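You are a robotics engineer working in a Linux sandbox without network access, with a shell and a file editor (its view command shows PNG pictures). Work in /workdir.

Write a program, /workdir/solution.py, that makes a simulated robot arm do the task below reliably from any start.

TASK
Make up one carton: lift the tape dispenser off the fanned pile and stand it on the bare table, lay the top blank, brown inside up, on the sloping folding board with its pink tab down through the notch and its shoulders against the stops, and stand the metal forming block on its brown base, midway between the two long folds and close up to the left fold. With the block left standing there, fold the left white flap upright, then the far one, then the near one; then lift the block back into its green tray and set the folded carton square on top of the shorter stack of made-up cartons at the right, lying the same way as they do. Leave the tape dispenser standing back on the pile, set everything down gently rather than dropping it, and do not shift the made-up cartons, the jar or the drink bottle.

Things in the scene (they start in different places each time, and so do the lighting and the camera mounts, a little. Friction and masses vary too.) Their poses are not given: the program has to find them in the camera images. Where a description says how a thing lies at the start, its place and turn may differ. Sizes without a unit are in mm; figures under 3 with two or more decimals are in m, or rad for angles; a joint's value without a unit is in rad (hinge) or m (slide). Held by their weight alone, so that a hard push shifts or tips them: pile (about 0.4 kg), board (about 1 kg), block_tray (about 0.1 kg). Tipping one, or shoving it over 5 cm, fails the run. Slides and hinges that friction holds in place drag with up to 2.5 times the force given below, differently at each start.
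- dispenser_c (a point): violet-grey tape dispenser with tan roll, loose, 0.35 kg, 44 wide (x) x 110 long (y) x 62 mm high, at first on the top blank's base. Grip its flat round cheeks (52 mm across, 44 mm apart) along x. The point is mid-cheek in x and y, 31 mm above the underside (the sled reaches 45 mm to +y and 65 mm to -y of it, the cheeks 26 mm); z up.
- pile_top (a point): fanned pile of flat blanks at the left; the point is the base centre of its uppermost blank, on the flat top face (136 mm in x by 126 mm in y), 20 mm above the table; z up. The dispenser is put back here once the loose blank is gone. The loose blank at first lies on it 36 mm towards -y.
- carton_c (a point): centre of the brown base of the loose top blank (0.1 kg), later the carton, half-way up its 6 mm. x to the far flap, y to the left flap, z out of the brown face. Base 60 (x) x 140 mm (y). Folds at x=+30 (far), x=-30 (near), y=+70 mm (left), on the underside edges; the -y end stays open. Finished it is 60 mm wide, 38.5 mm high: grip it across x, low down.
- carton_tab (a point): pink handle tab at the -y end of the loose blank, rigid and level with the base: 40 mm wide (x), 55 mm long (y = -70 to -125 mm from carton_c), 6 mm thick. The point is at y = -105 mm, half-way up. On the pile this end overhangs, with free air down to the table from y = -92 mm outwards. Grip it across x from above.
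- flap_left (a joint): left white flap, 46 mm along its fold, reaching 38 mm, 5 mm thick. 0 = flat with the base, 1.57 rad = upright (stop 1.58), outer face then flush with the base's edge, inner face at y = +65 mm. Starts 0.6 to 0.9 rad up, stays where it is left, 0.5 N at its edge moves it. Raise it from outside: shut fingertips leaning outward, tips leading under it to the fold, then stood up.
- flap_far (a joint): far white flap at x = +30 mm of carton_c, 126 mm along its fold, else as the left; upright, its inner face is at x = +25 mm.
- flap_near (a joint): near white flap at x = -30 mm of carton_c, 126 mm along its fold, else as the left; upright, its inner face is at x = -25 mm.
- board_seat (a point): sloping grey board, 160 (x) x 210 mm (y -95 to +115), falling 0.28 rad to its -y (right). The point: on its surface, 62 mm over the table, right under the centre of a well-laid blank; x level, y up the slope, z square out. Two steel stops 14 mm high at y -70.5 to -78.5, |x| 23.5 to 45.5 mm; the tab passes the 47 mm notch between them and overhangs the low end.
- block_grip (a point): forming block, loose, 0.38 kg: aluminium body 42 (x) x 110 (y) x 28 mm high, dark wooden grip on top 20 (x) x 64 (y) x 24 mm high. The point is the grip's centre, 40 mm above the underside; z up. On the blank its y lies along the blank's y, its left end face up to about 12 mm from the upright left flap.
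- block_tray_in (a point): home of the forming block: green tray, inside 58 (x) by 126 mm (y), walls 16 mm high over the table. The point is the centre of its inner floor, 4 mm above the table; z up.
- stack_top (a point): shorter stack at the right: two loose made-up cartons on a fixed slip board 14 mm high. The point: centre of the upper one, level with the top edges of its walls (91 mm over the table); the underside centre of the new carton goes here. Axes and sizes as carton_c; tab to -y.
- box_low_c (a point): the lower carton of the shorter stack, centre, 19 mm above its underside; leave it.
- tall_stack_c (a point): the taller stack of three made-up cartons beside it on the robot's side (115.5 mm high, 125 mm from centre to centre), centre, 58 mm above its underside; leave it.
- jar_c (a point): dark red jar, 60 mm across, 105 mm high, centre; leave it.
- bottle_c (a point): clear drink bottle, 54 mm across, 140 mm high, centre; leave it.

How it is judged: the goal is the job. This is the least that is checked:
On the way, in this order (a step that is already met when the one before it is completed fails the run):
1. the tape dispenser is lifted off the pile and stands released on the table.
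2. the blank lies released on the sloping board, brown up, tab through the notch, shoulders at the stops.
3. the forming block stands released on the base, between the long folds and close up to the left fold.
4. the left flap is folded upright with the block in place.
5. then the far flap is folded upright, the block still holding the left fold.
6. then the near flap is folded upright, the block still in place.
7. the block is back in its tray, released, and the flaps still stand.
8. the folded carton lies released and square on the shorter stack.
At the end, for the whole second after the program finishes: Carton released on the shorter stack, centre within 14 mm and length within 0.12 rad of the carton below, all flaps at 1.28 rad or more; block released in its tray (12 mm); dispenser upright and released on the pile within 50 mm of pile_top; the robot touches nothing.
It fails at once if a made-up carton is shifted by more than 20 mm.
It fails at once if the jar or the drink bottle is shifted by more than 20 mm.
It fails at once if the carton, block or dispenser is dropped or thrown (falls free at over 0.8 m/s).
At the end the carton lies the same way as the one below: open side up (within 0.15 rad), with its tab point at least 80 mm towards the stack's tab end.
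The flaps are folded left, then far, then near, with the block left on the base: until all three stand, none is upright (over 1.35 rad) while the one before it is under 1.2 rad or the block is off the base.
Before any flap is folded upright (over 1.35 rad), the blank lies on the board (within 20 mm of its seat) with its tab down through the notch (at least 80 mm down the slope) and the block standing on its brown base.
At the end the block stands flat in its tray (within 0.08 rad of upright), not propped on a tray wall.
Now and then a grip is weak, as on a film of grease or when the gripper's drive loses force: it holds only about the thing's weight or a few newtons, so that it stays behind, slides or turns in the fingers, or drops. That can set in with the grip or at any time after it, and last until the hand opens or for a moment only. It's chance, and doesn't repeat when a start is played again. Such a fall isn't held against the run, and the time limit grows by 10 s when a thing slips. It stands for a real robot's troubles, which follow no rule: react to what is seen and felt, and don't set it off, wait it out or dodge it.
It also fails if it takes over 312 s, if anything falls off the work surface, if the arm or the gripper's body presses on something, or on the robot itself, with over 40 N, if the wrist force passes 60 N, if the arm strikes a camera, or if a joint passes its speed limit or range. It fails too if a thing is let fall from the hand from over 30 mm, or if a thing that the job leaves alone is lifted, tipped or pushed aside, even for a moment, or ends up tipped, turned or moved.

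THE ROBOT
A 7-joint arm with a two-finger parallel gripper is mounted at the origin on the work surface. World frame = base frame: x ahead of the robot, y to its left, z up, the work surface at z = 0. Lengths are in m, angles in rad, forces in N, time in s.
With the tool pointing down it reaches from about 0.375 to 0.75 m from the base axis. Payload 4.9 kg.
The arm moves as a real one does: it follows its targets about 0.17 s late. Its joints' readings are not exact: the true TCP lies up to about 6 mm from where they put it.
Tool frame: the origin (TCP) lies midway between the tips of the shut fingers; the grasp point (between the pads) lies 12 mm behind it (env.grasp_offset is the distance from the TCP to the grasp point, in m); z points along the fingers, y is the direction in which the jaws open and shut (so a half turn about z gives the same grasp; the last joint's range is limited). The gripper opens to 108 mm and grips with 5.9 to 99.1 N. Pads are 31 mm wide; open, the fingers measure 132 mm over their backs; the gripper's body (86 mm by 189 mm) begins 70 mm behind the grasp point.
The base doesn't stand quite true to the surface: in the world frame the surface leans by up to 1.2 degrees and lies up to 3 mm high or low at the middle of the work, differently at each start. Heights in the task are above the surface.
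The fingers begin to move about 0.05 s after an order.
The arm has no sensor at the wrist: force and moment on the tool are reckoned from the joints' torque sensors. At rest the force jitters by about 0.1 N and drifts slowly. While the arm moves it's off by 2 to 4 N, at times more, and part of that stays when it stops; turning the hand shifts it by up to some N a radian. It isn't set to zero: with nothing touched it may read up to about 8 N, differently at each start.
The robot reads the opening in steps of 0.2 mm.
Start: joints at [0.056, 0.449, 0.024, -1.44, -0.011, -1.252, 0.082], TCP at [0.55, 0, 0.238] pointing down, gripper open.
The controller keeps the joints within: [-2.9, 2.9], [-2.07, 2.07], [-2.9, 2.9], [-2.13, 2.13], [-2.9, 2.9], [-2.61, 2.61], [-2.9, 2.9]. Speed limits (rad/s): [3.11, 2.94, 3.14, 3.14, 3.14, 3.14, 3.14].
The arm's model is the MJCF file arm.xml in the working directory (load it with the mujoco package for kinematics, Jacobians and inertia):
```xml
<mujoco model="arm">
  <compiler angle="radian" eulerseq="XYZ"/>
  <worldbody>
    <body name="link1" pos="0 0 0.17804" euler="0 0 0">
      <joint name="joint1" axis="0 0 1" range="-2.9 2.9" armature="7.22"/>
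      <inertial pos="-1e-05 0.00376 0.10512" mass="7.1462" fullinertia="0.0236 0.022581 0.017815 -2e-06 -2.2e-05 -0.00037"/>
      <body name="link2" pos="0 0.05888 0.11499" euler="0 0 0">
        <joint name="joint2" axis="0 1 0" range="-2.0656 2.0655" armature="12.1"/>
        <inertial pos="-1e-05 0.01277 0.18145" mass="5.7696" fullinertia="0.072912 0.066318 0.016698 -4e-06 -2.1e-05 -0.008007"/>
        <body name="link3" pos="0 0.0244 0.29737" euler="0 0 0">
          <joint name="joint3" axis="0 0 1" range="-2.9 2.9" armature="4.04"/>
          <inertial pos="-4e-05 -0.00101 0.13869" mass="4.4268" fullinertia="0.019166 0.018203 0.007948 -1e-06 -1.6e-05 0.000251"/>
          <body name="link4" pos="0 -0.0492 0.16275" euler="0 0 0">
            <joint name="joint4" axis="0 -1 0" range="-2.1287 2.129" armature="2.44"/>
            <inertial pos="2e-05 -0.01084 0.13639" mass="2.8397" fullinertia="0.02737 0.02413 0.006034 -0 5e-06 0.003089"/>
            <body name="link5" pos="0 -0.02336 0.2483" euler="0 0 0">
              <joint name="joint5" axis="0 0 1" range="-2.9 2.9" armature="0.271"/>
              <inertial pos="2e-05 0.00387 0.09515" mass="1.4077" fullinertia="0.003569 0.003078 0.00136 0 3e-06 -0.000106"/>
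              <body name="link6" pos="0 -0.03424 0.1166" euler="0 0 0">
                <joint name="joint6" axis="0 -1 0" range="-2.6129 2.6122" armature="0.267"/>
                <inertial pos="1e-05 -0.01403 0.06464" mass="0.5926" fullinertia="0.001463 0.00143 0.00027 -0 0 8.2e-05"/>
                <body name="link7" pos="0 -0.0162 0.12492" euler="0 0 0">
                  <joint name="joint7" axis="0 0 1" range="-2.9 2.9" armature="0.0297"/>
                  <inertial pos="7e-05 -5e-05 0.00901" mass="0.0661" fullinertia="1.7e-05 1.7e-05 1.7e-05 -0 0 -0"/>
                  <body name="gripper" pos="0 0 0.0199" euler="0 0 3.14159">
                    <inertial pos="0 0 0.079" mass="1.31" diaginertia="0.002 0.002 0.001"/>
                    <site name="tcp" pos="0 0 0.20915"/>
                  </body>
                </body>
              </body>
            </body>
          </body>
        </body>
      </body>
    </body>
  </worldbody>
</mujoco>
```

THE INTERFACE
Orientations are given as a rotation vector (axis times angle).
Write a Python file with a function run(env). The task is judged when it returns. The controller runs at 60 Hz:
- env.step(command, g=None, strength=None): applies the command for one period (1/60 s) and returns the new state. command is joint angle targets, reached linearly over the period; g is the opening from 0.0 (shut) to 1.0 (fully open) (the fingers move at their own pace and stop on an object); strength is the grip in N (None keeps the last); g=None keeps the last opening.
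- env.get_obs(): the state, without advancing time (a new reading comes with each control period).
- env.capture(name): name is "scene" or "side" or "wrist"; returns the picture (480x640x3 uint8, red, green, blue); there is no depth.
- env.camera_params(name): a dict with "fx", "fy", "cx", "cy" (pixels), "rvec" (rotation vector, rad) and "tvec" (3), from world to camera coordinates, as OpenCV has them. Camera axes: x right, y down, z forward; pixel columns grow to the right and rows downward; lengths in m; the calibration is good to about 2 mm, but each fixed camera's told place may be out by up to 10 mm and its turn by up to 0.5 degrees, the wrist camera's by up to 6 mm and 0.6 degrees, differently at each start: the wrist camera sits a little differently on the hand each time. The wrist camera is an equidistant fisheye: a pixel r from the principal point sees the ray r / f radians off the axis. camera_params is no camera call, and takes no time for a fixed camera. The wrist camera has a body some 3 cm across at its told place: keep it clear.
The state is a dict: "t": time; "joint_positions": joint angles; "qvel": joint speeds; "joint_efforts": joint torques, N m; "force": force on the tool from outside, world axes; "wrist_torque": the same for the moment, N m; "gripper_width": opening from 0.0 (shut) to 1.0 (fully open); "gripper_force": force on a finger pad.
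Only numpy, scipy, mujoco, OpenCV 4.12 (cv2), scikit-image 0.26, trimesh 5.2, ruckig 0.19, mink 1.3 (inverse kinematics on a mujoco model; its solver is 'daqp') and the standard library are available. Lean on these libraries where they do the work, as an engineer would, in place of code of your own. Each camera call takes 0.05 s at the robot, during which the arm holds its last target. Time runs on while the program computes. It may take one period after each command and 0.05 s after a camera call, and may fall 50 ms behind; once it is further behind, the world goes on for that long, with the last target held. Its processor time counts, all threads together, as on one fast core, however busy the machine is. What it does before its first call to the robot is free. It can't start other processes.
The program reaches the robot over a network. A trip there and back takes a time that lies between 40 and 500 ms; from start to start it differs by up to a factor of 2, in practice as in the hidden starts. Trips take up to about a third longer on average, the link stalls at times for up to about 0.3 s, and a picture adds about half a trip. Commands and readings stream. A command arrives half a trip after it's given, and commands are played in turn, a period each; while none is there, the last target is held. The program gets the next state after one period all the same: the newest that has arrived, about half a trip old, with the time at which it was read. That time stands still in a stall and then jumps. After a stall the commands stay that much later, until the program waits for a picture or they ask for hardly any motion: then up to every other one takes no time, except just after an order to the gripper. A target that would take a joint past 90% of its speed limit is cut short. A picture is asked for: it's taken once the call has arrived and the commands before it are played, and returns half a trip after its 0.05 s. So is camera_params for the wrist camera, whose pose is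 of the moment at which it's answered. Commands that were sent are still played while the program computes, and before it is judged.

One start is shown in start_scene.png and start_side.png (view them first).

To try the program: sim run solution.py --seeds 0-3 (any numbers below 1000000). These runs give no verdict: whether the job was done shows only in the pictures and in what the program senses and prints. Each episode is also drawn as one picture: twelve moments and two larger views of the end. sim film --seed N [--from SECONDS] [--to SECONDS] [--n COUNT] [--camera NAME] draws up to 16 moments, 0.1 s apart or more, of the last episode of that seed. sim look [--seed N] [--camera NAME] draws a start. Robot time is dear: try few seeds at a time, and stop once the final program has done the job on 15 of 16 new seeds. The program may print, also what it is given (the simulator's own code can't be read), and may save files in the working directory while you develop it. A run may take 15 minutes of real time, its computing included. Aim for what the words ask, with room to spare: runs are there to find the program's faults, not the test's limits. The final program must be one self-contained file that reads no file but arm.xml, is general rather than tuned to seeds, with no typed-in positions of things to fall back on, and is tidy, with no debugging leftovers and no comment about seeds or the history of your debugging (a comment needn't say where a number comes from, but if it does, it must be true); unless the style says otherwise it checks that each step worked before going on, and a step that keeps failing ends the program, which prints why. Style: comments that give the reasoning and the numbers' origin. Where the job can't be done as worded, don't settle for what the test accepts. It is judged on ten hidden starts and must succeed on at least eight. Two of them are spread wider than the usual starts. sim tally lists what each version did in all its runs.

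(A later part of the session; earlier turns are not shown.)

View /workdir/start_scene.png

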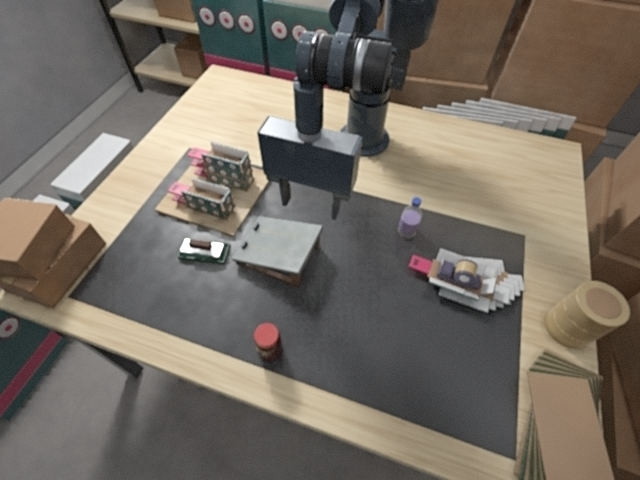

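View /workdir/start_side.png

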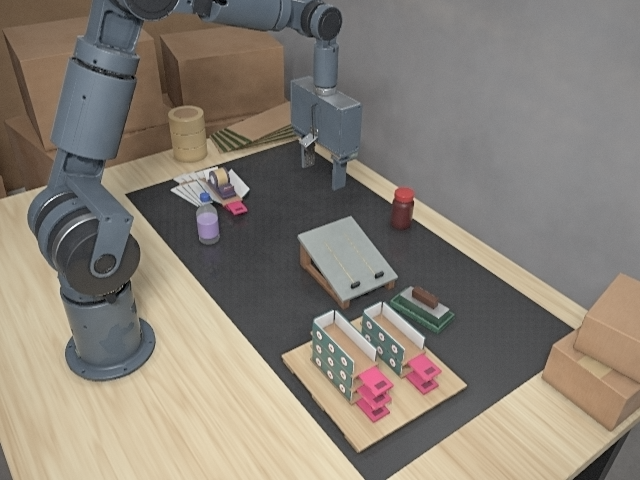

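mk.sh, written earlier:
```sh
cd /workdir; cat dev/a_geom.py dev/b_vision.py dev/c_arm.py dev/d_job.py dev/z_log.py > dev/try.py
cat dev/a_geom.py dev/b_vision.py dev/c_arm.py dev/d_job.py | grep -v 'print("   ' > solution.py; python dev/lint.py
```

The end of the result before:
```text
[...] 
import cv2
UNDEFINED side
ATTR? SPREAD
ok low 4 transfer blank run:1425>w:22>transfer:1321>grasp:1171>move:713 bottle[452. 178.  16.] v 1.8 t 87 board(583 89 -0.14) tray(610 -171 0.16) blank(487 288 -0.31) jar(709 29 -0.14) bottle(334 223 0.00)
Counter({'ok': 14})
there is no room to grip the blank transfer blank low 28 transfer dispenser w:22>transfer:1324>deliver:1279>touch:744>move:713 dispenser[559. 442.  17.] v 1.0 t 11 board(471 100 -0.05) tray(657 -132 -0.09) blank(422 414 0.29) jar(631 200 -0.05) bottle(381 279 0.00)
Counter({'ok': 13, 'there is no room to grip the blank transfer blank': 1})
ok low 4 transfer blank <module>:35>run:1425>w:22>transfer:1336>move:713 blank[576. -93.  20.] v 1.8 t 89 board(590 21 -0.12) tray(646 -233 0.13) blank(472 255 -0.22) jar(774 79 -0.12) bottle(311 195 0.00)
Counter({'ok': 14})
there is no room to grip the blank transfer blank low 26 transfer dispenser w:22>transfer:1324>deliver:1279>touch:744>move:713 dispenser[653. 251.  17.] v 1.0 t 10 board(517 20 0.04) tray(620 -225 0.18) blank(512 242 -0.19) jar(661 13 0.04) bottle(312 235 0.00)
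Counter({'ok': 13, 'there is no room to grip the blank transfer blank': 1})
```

```bash
cd /workdir; python - <<'E'
p='dev/a_geom.py';s=open(p).read()
s='''"""Make up one carton: clear the pile, lay the blank, fold it around the block and stack it.

The notch leaves the tab 3.5 mm a side, while the arm and the wrist camera may each be 6 mm
out. So the program first calibrates both on the things it sees, and from then on finds every
pose by fitting a thing's outline to wrist pictures. Each thing is lowered until it is felt to
rest, and each step is checked in a new picture and done again if it did not work.
"""
'''+s
open(p,'w').write(s)
E
sh dev/mk.sh; awk 'length>100' solution.py; grep -n 'print(' solution.py; sim run solution.py --seeds 200-203
```

```text
UNDEFINED side
ATTR? SPREAD
1333:                print(f"the {thing.name} slipped: {slip}")
1463:        print("done: the carton is made up and stacked")
1465:        print(f"stopped: {failure}")
seed 200: ran (147.43 s, 3.41 s of it while the program computed)
  peaks (forces smoothed over 0.04 s; joint_speed as a share of its limit): {'wrist_N': 11.59, 'joint_speed': 0.47}
  printed:
    done: the carton is made up and stacked
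seed 201: ran (159.04 s, 3.52 s of it while the program computed)
  peaks (forces smoothed over 0.04 s; joint_speed as a share of its limit): {'wrist_N': 23.46, 'joint_speed': 0.47}
  printed:
    the blank slipped: the fingers have lost force
    done: the carton is made up and stacked
seed 202: ran (145.67 s, 3.65 s of it while the program computed)
  peaks (forces smoothed over 0.04 s; joint_speed as a share of its limit): {'wrist_N': 13.42, 'joint_speed': 0.47}
  printed:
    done: the carton is made up and stacked
seed 203: ran (145.56 s, 3.93 s of it while the program computed)
  peaks (forces smoothed over 0.04 s; joint_speed as a share of its limit): {'wrist_N': 13.63, 'joint_speed': 0.47}
  printed:
    done: the carton is made up and stacked
seed 200 drawn, picture: /workdir/pics/film_66_200.png
seed 201 drawn, picture: /workdir/pics/film_66_201.png
seed 202 drawn, picture: /workdir/pics/film_66_202.png
seed 203 drawn, picture: /workdir/pics/film_66_203.png
4 run
```

View /workdir/pics/film_66_201.png

```bash
cd /workdir; sim run solution.py --seeds 204-207
```

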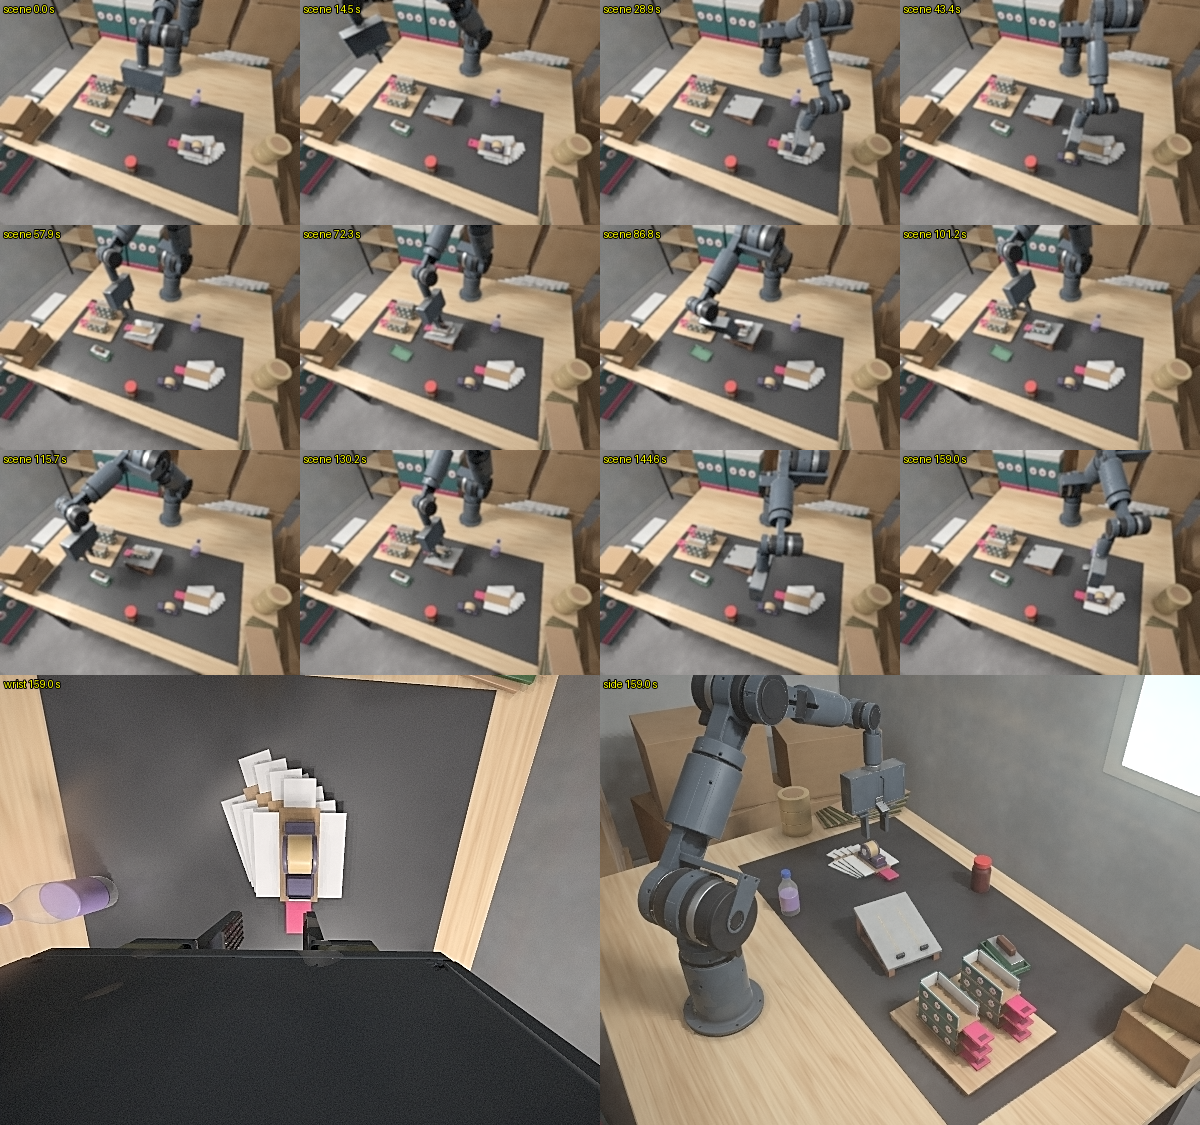

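```text
seed 204: ran (162.73 s, 3.42 s of it while the program computed)
  peaks (forces smoothed over 0.04 s; joint_speed as a share of its limit): {'wrist_N': 25.49, 'joint_speed': 0.47}
  printed:
    the dispenser slipped: the fingers have lost force
    done: the carton is made up and stacked
seed 205: ran (157.88 s, 4.89 s of it while the program computed)
  peaks (forces smoothed over 0.04 s; joint_speed as a share of its limit): {'wrist_N': 17.86, 'joint_speed': 0.47}
  printed:
    the block slipped: the fingers have lost force
    done: the carton is made up and stacked
seed 206: ran (141.34 s, 3.08 s of it while the program computed)
  peaks (forces smoothed over 0.04 s; joint_speed as a share of its limit): {'wrist_N': 14.06, 'joint_speed': 0.47}
  printed:
    done: the carton is made up and stacked
seed 207: ran (151.34 s, 3.8 s of it while the program computed)
  peaks (forces smoothed over 0.04 s; joint_speed as a share of its limit): {'wrist_N': 17.18, 'joint_speed': 0.47}
  printed:
    done: the carton is made up and stacked
seed 204 drawn, picture: /workdir/pics/film_70_204.png
seed 205 drawn, picture: /workdir/pics/film_70_205.png
seed 206 drawn, picture: /workdir/pics/film_70_206.png
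seed 207 drawn, picture: /workdir/pics/film_70_207.png
4 run
```

```bash
cd /workdir; sim run solution.py --seeds 208-211; sim run solution.py --seeds 212-215
```

```text
seed 208: ran (143.66 s, 4.24 s of it while the program computed)
  peaks (forces smoothed over 0.04 s; joint_speed as a share of its limit): {'wrist_N': 15.81, 'joint_speed': 0.47}
  printed:
    the block slipped: it has moved 13 mm in the fingers
    done: the carton is made up and stacked
seed 209: ran (147.33 s, 3.48 s of it while the program computed)
  peaks (forces smoothed over 0.04 s; joint_speed as a share of its limit): {'wrist_N': 12.79, 'joint_speed': 0.47}
  printed:
    done: the carton is made up and stacked
seed 210: ran (153.12 s, 3.32 s of it while the program computed)
  peaks (forces smoothed over 0.04 s; joint_speed as a share of its limit): {'wrist_N': 16.75, 'joint_speed': 0.47}
  printed:
    the block slipped: the fingers have lost force
    done: the carton is made up and stacked
seed 211: ran (153.76 s, 4.42 s of it while the program computed)
  peaks (forces smoothed over 0.04 s; joint_speed as a share of its limit): {'wrist_N': 15.66, 'joint_speed': 0.48}
  printed:
    done: the carton is made up and stacked
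seed 208 drawn, picture: /workdir/pics/film_74_208.png
seed 209 drawn, picture: /workdir/pics/film_74_209.png
seed 210 drawn, picture: /workdir/pics/film_74_210.png
seed 211 drawn, picture: /workdir/pics/film_74_211.png
4 run
seed 212: ran (162.39 s, 3.15 s of it while the program computed)
  peaks (forces smoothed over 0.04 s; joint_speed as a share of its limit): {'wrist_N': 15.35, 'joint_speed': 0.47}
  printed:
    the blank slipped: the fingers have lost force
    the block slipped: the fingers have lost force
    done: the carton is made up and stacked
seed 213: ran (150.17 s, 3.38 s of it while the program computed)
  peaks (forces smoothed over 0.04 s; joint_speed as a share of its limit): {'wrist_N': 12.7, 'joint_speed': 0.47}
  printed:
    done: the carton is made up and stacked
seed 214: ran (158.56 s, 3.67 s of it while the program computed)
  peaks (forces smoothed over 0.04 s; joint_speed as a share of its limit): {'wrist_N': 15.34, 'joint_speed': 0.47}
  printed:
    the blank slipped: the fingers have lost force
    the blank slipped: the fingers have lost force
    done: the carton is made up and stacked
seed 215: ran (145.51 s, 3.88 s of it while the program computed)
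  peaks (forces smoothed over 0.04 s; joint_speed as a share of its limit): {'wrist_N': 13.88, 'joint_speed': 0.47}
  printed:
    done: the carton is made up and stacked
seed 212 drawn, picture: /workdir/pics/film_78_212.png
seed 213 drawn, picture: /workdir/pics/film_78_213.png
seed 214 drawn, picture: /workdir/pics/film_78_214.png
seed 215 drawn, picture: /workdir/pics/film_78_215.png
4 run
```

```bash
cd /workdir; python - <<'E'
import cv2,glob,numpy as np
E=[];D=[]
for s in range(200,216):
    im=cv2.imread(sorted(glob.glob(f'pics/film_*_{s}.png'))[-1])
    e=im[675+120:,600+150:].copy();cv2.putText(e,str(s),(5,22),0,.8,(0,255,255),2);E.append(e)
    a,b=im[0:225,0:300],im[450:675,900:1200]
    d=cv2.resize(np.clip(cv2.absdiff(a,b).astype(int)*4+a//5,0,255).astype(np.uint8),(450,338));cv2.putText(d,str(s),(5,50),0,.8,(0,255,255),2);D.append(d)
for n,L in(('ends',E),('diffs',D)):cv2.imwrite(f'd/{n}.png',np.vstack([np.hstack(L[i:i+4]) for i in range(0,16,4)]))
E
sim tally | tail -30
```

View /workdir/d/ends.png

View /workdir/d/diffs.png

```text
versions 1-11: 32 runs
version 12, dev/try.py: 4 runs, on seeds 9-12; peak wrist force 15 N, highest fall 0 mm, largest shift of a thing to be left alone 0 mm
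version 13, dev/drop.py: 1 runs, on seeds 8; peak wrist force 5 N, highest fall 20 mm, largest shift of a thing to be left alone 0 mm
version 14, dev/try.py: 8 runs, on seeds 9-16; peak wrist force 26 N, highest fall 0 mm, largest shift of a thing to be left alone 0 mm
version 15, dev/drop.py: 1 runs, on seeds 13; peak wrist force 10 N, highest fall 36 mm, largest shift of a thing to be left alone 0 mm
version 16, dev/drop.py: 1 runs, on seeds 14; peak wrist force 9 N, highest fall 68 mm, largest shift of a thing to be left alone 0 mm
version 17, dev/drop.py: 1 runs, on seeds 15; peak wrist force 16 N, highest fall 63 mm, largest shift of a thing to be left alone 0 mm
version 18, dev/drop.py: 1 runs, on seeds 16; peak wrist force 16 N, highest fall 12 mm, largest shift of a thing to be left alone 0 mm
version 19, dev/try.py: 3 runs, on seeds 100,134,144; peak wrist force 32 N, highest fall 81 mm, largest shift of a thing to be left alone 7 mm
version 20, dev/drop.py: 1 runs, on seeds 17; peak wrist force 11 N, highest fall 0 mm, largest shift of a thing to be left alone 0 mm
version 21, dev/drop.py: 1 runs, on seeds 18; peak wrist force 13 N, highest fall 0 mm, largest shift of a thing to be left alone 0 mm
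version 22, dev/try.py: 8 runs, on seeds 20-25,134,144; peak wrist force 20 N, highest fall 0 mm, largest shift of a thing to be left alone 0 mm
version 23, solution.py as it stands: 16 runs, on seeds 200-215; peak wrist force 26 N, highest fall 2 mm, largest shift of a thing to be left alone 0 mm
```

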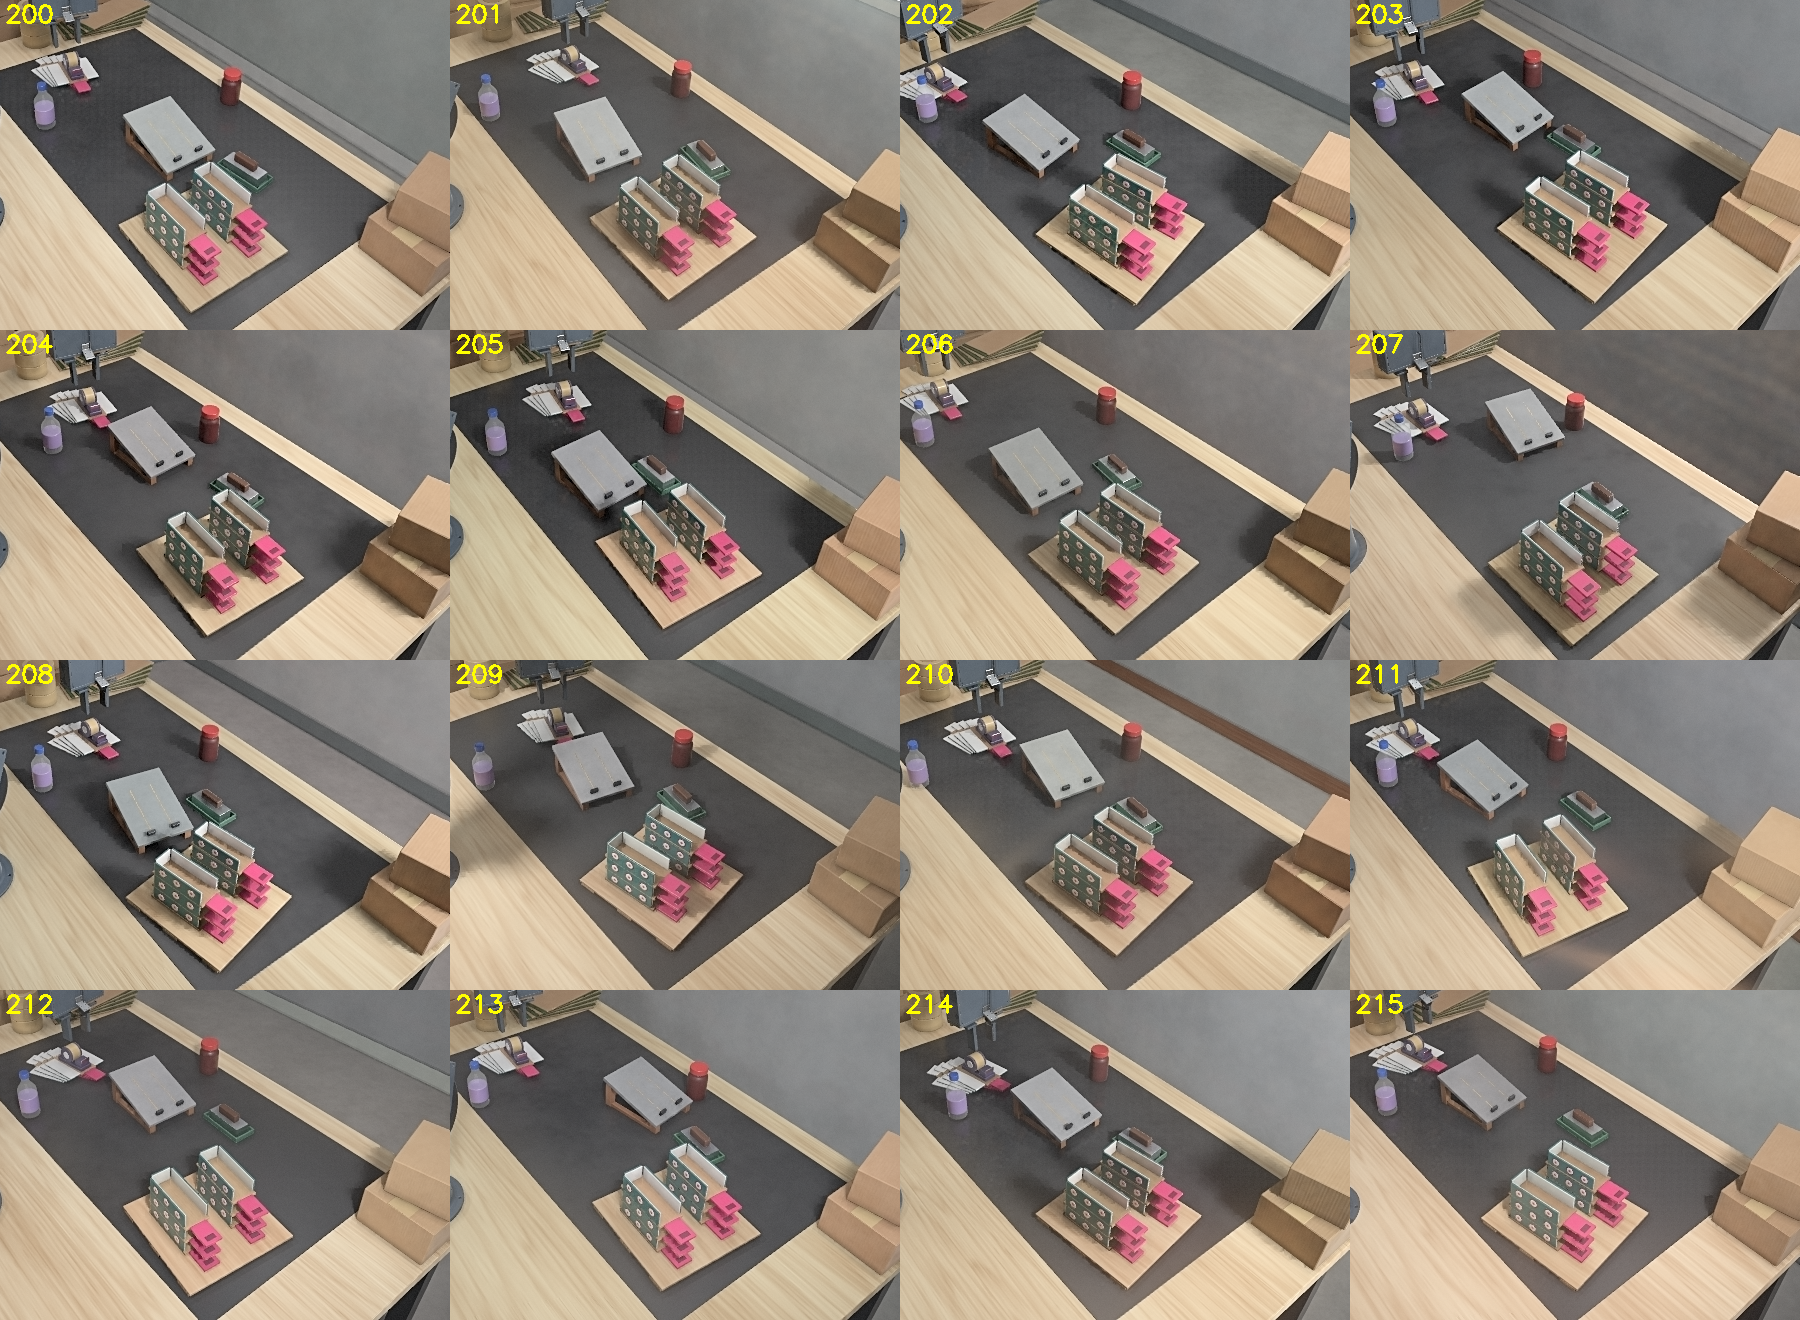

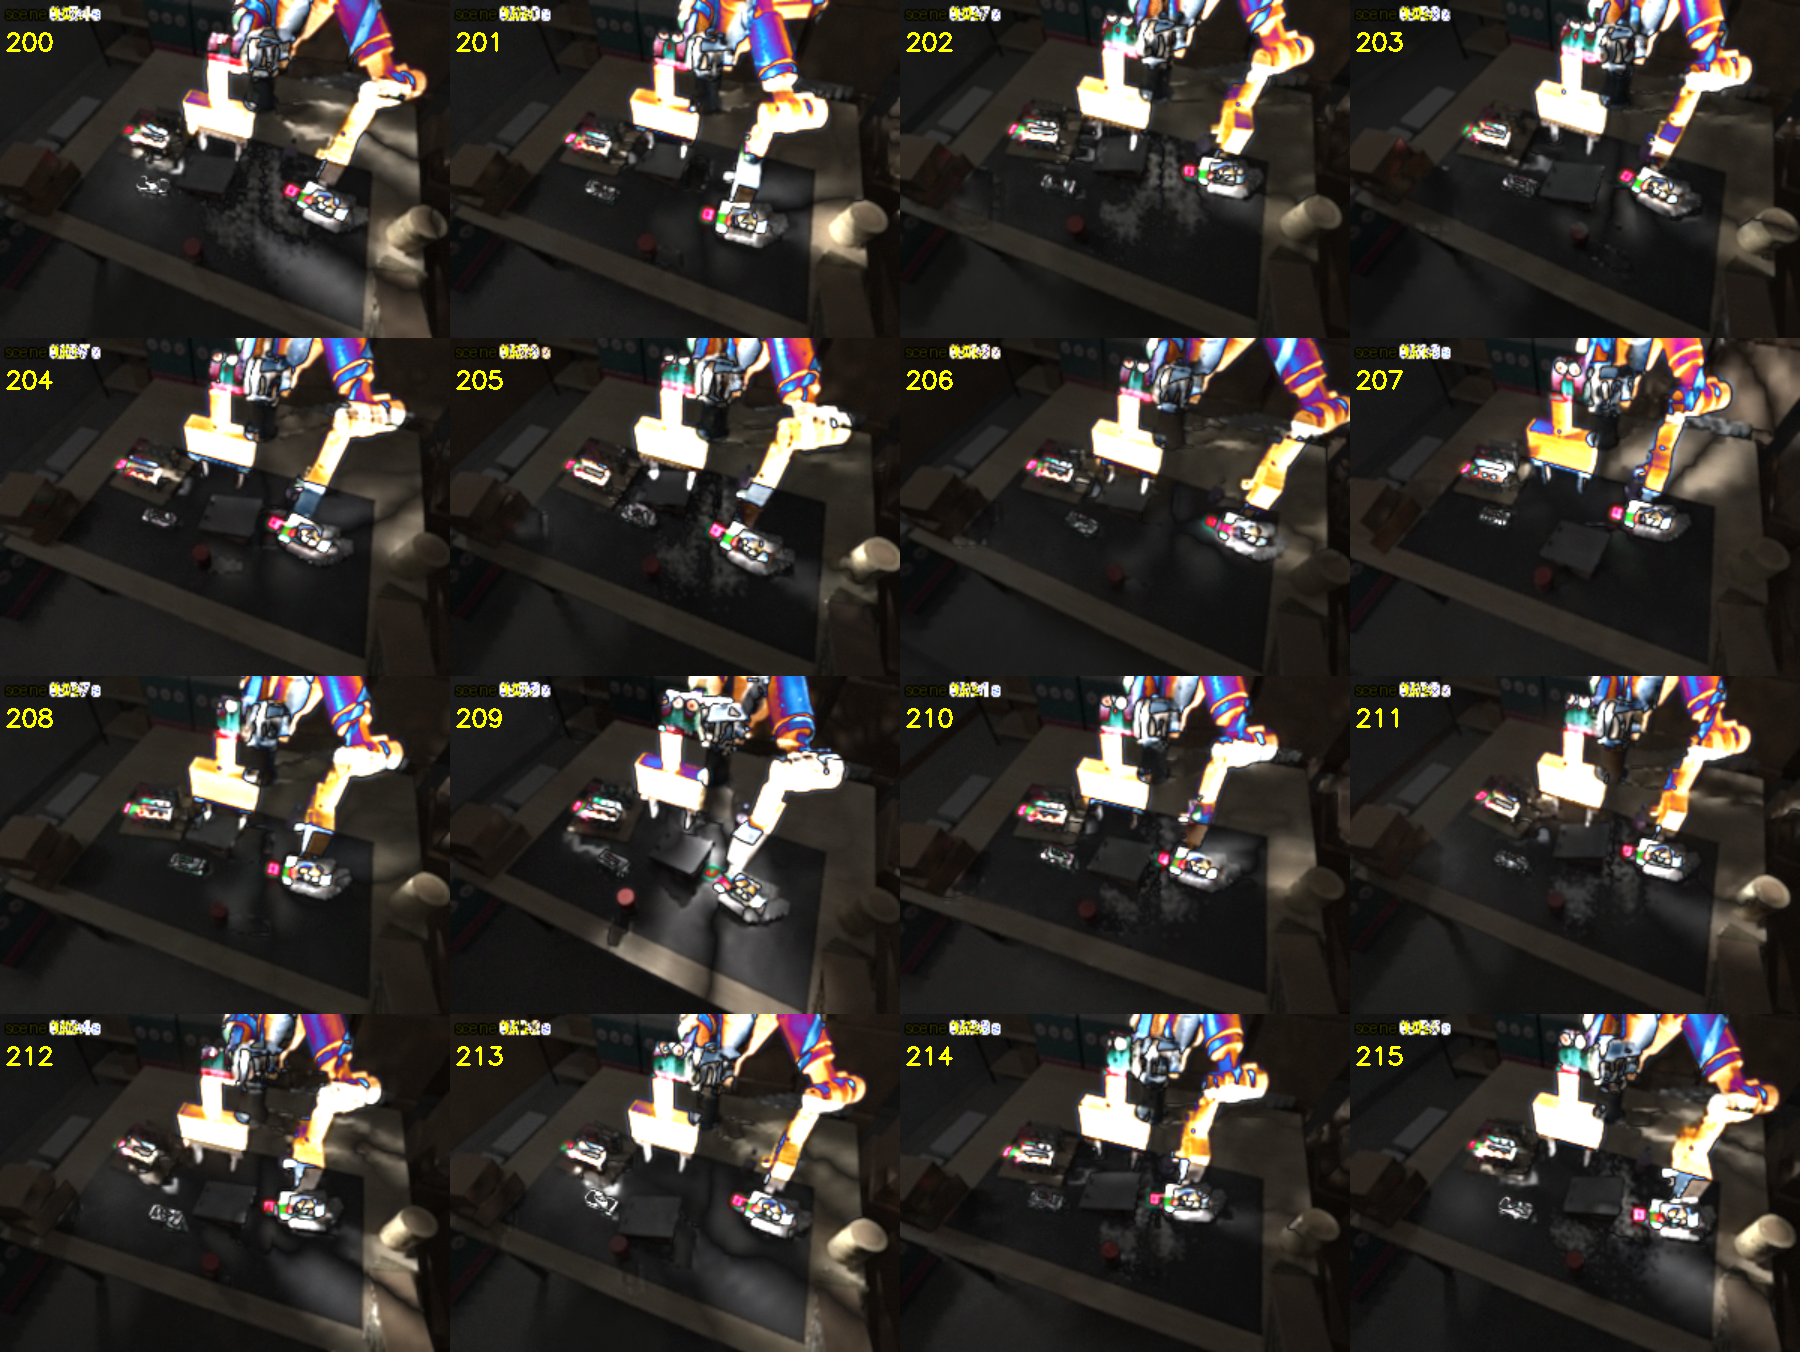

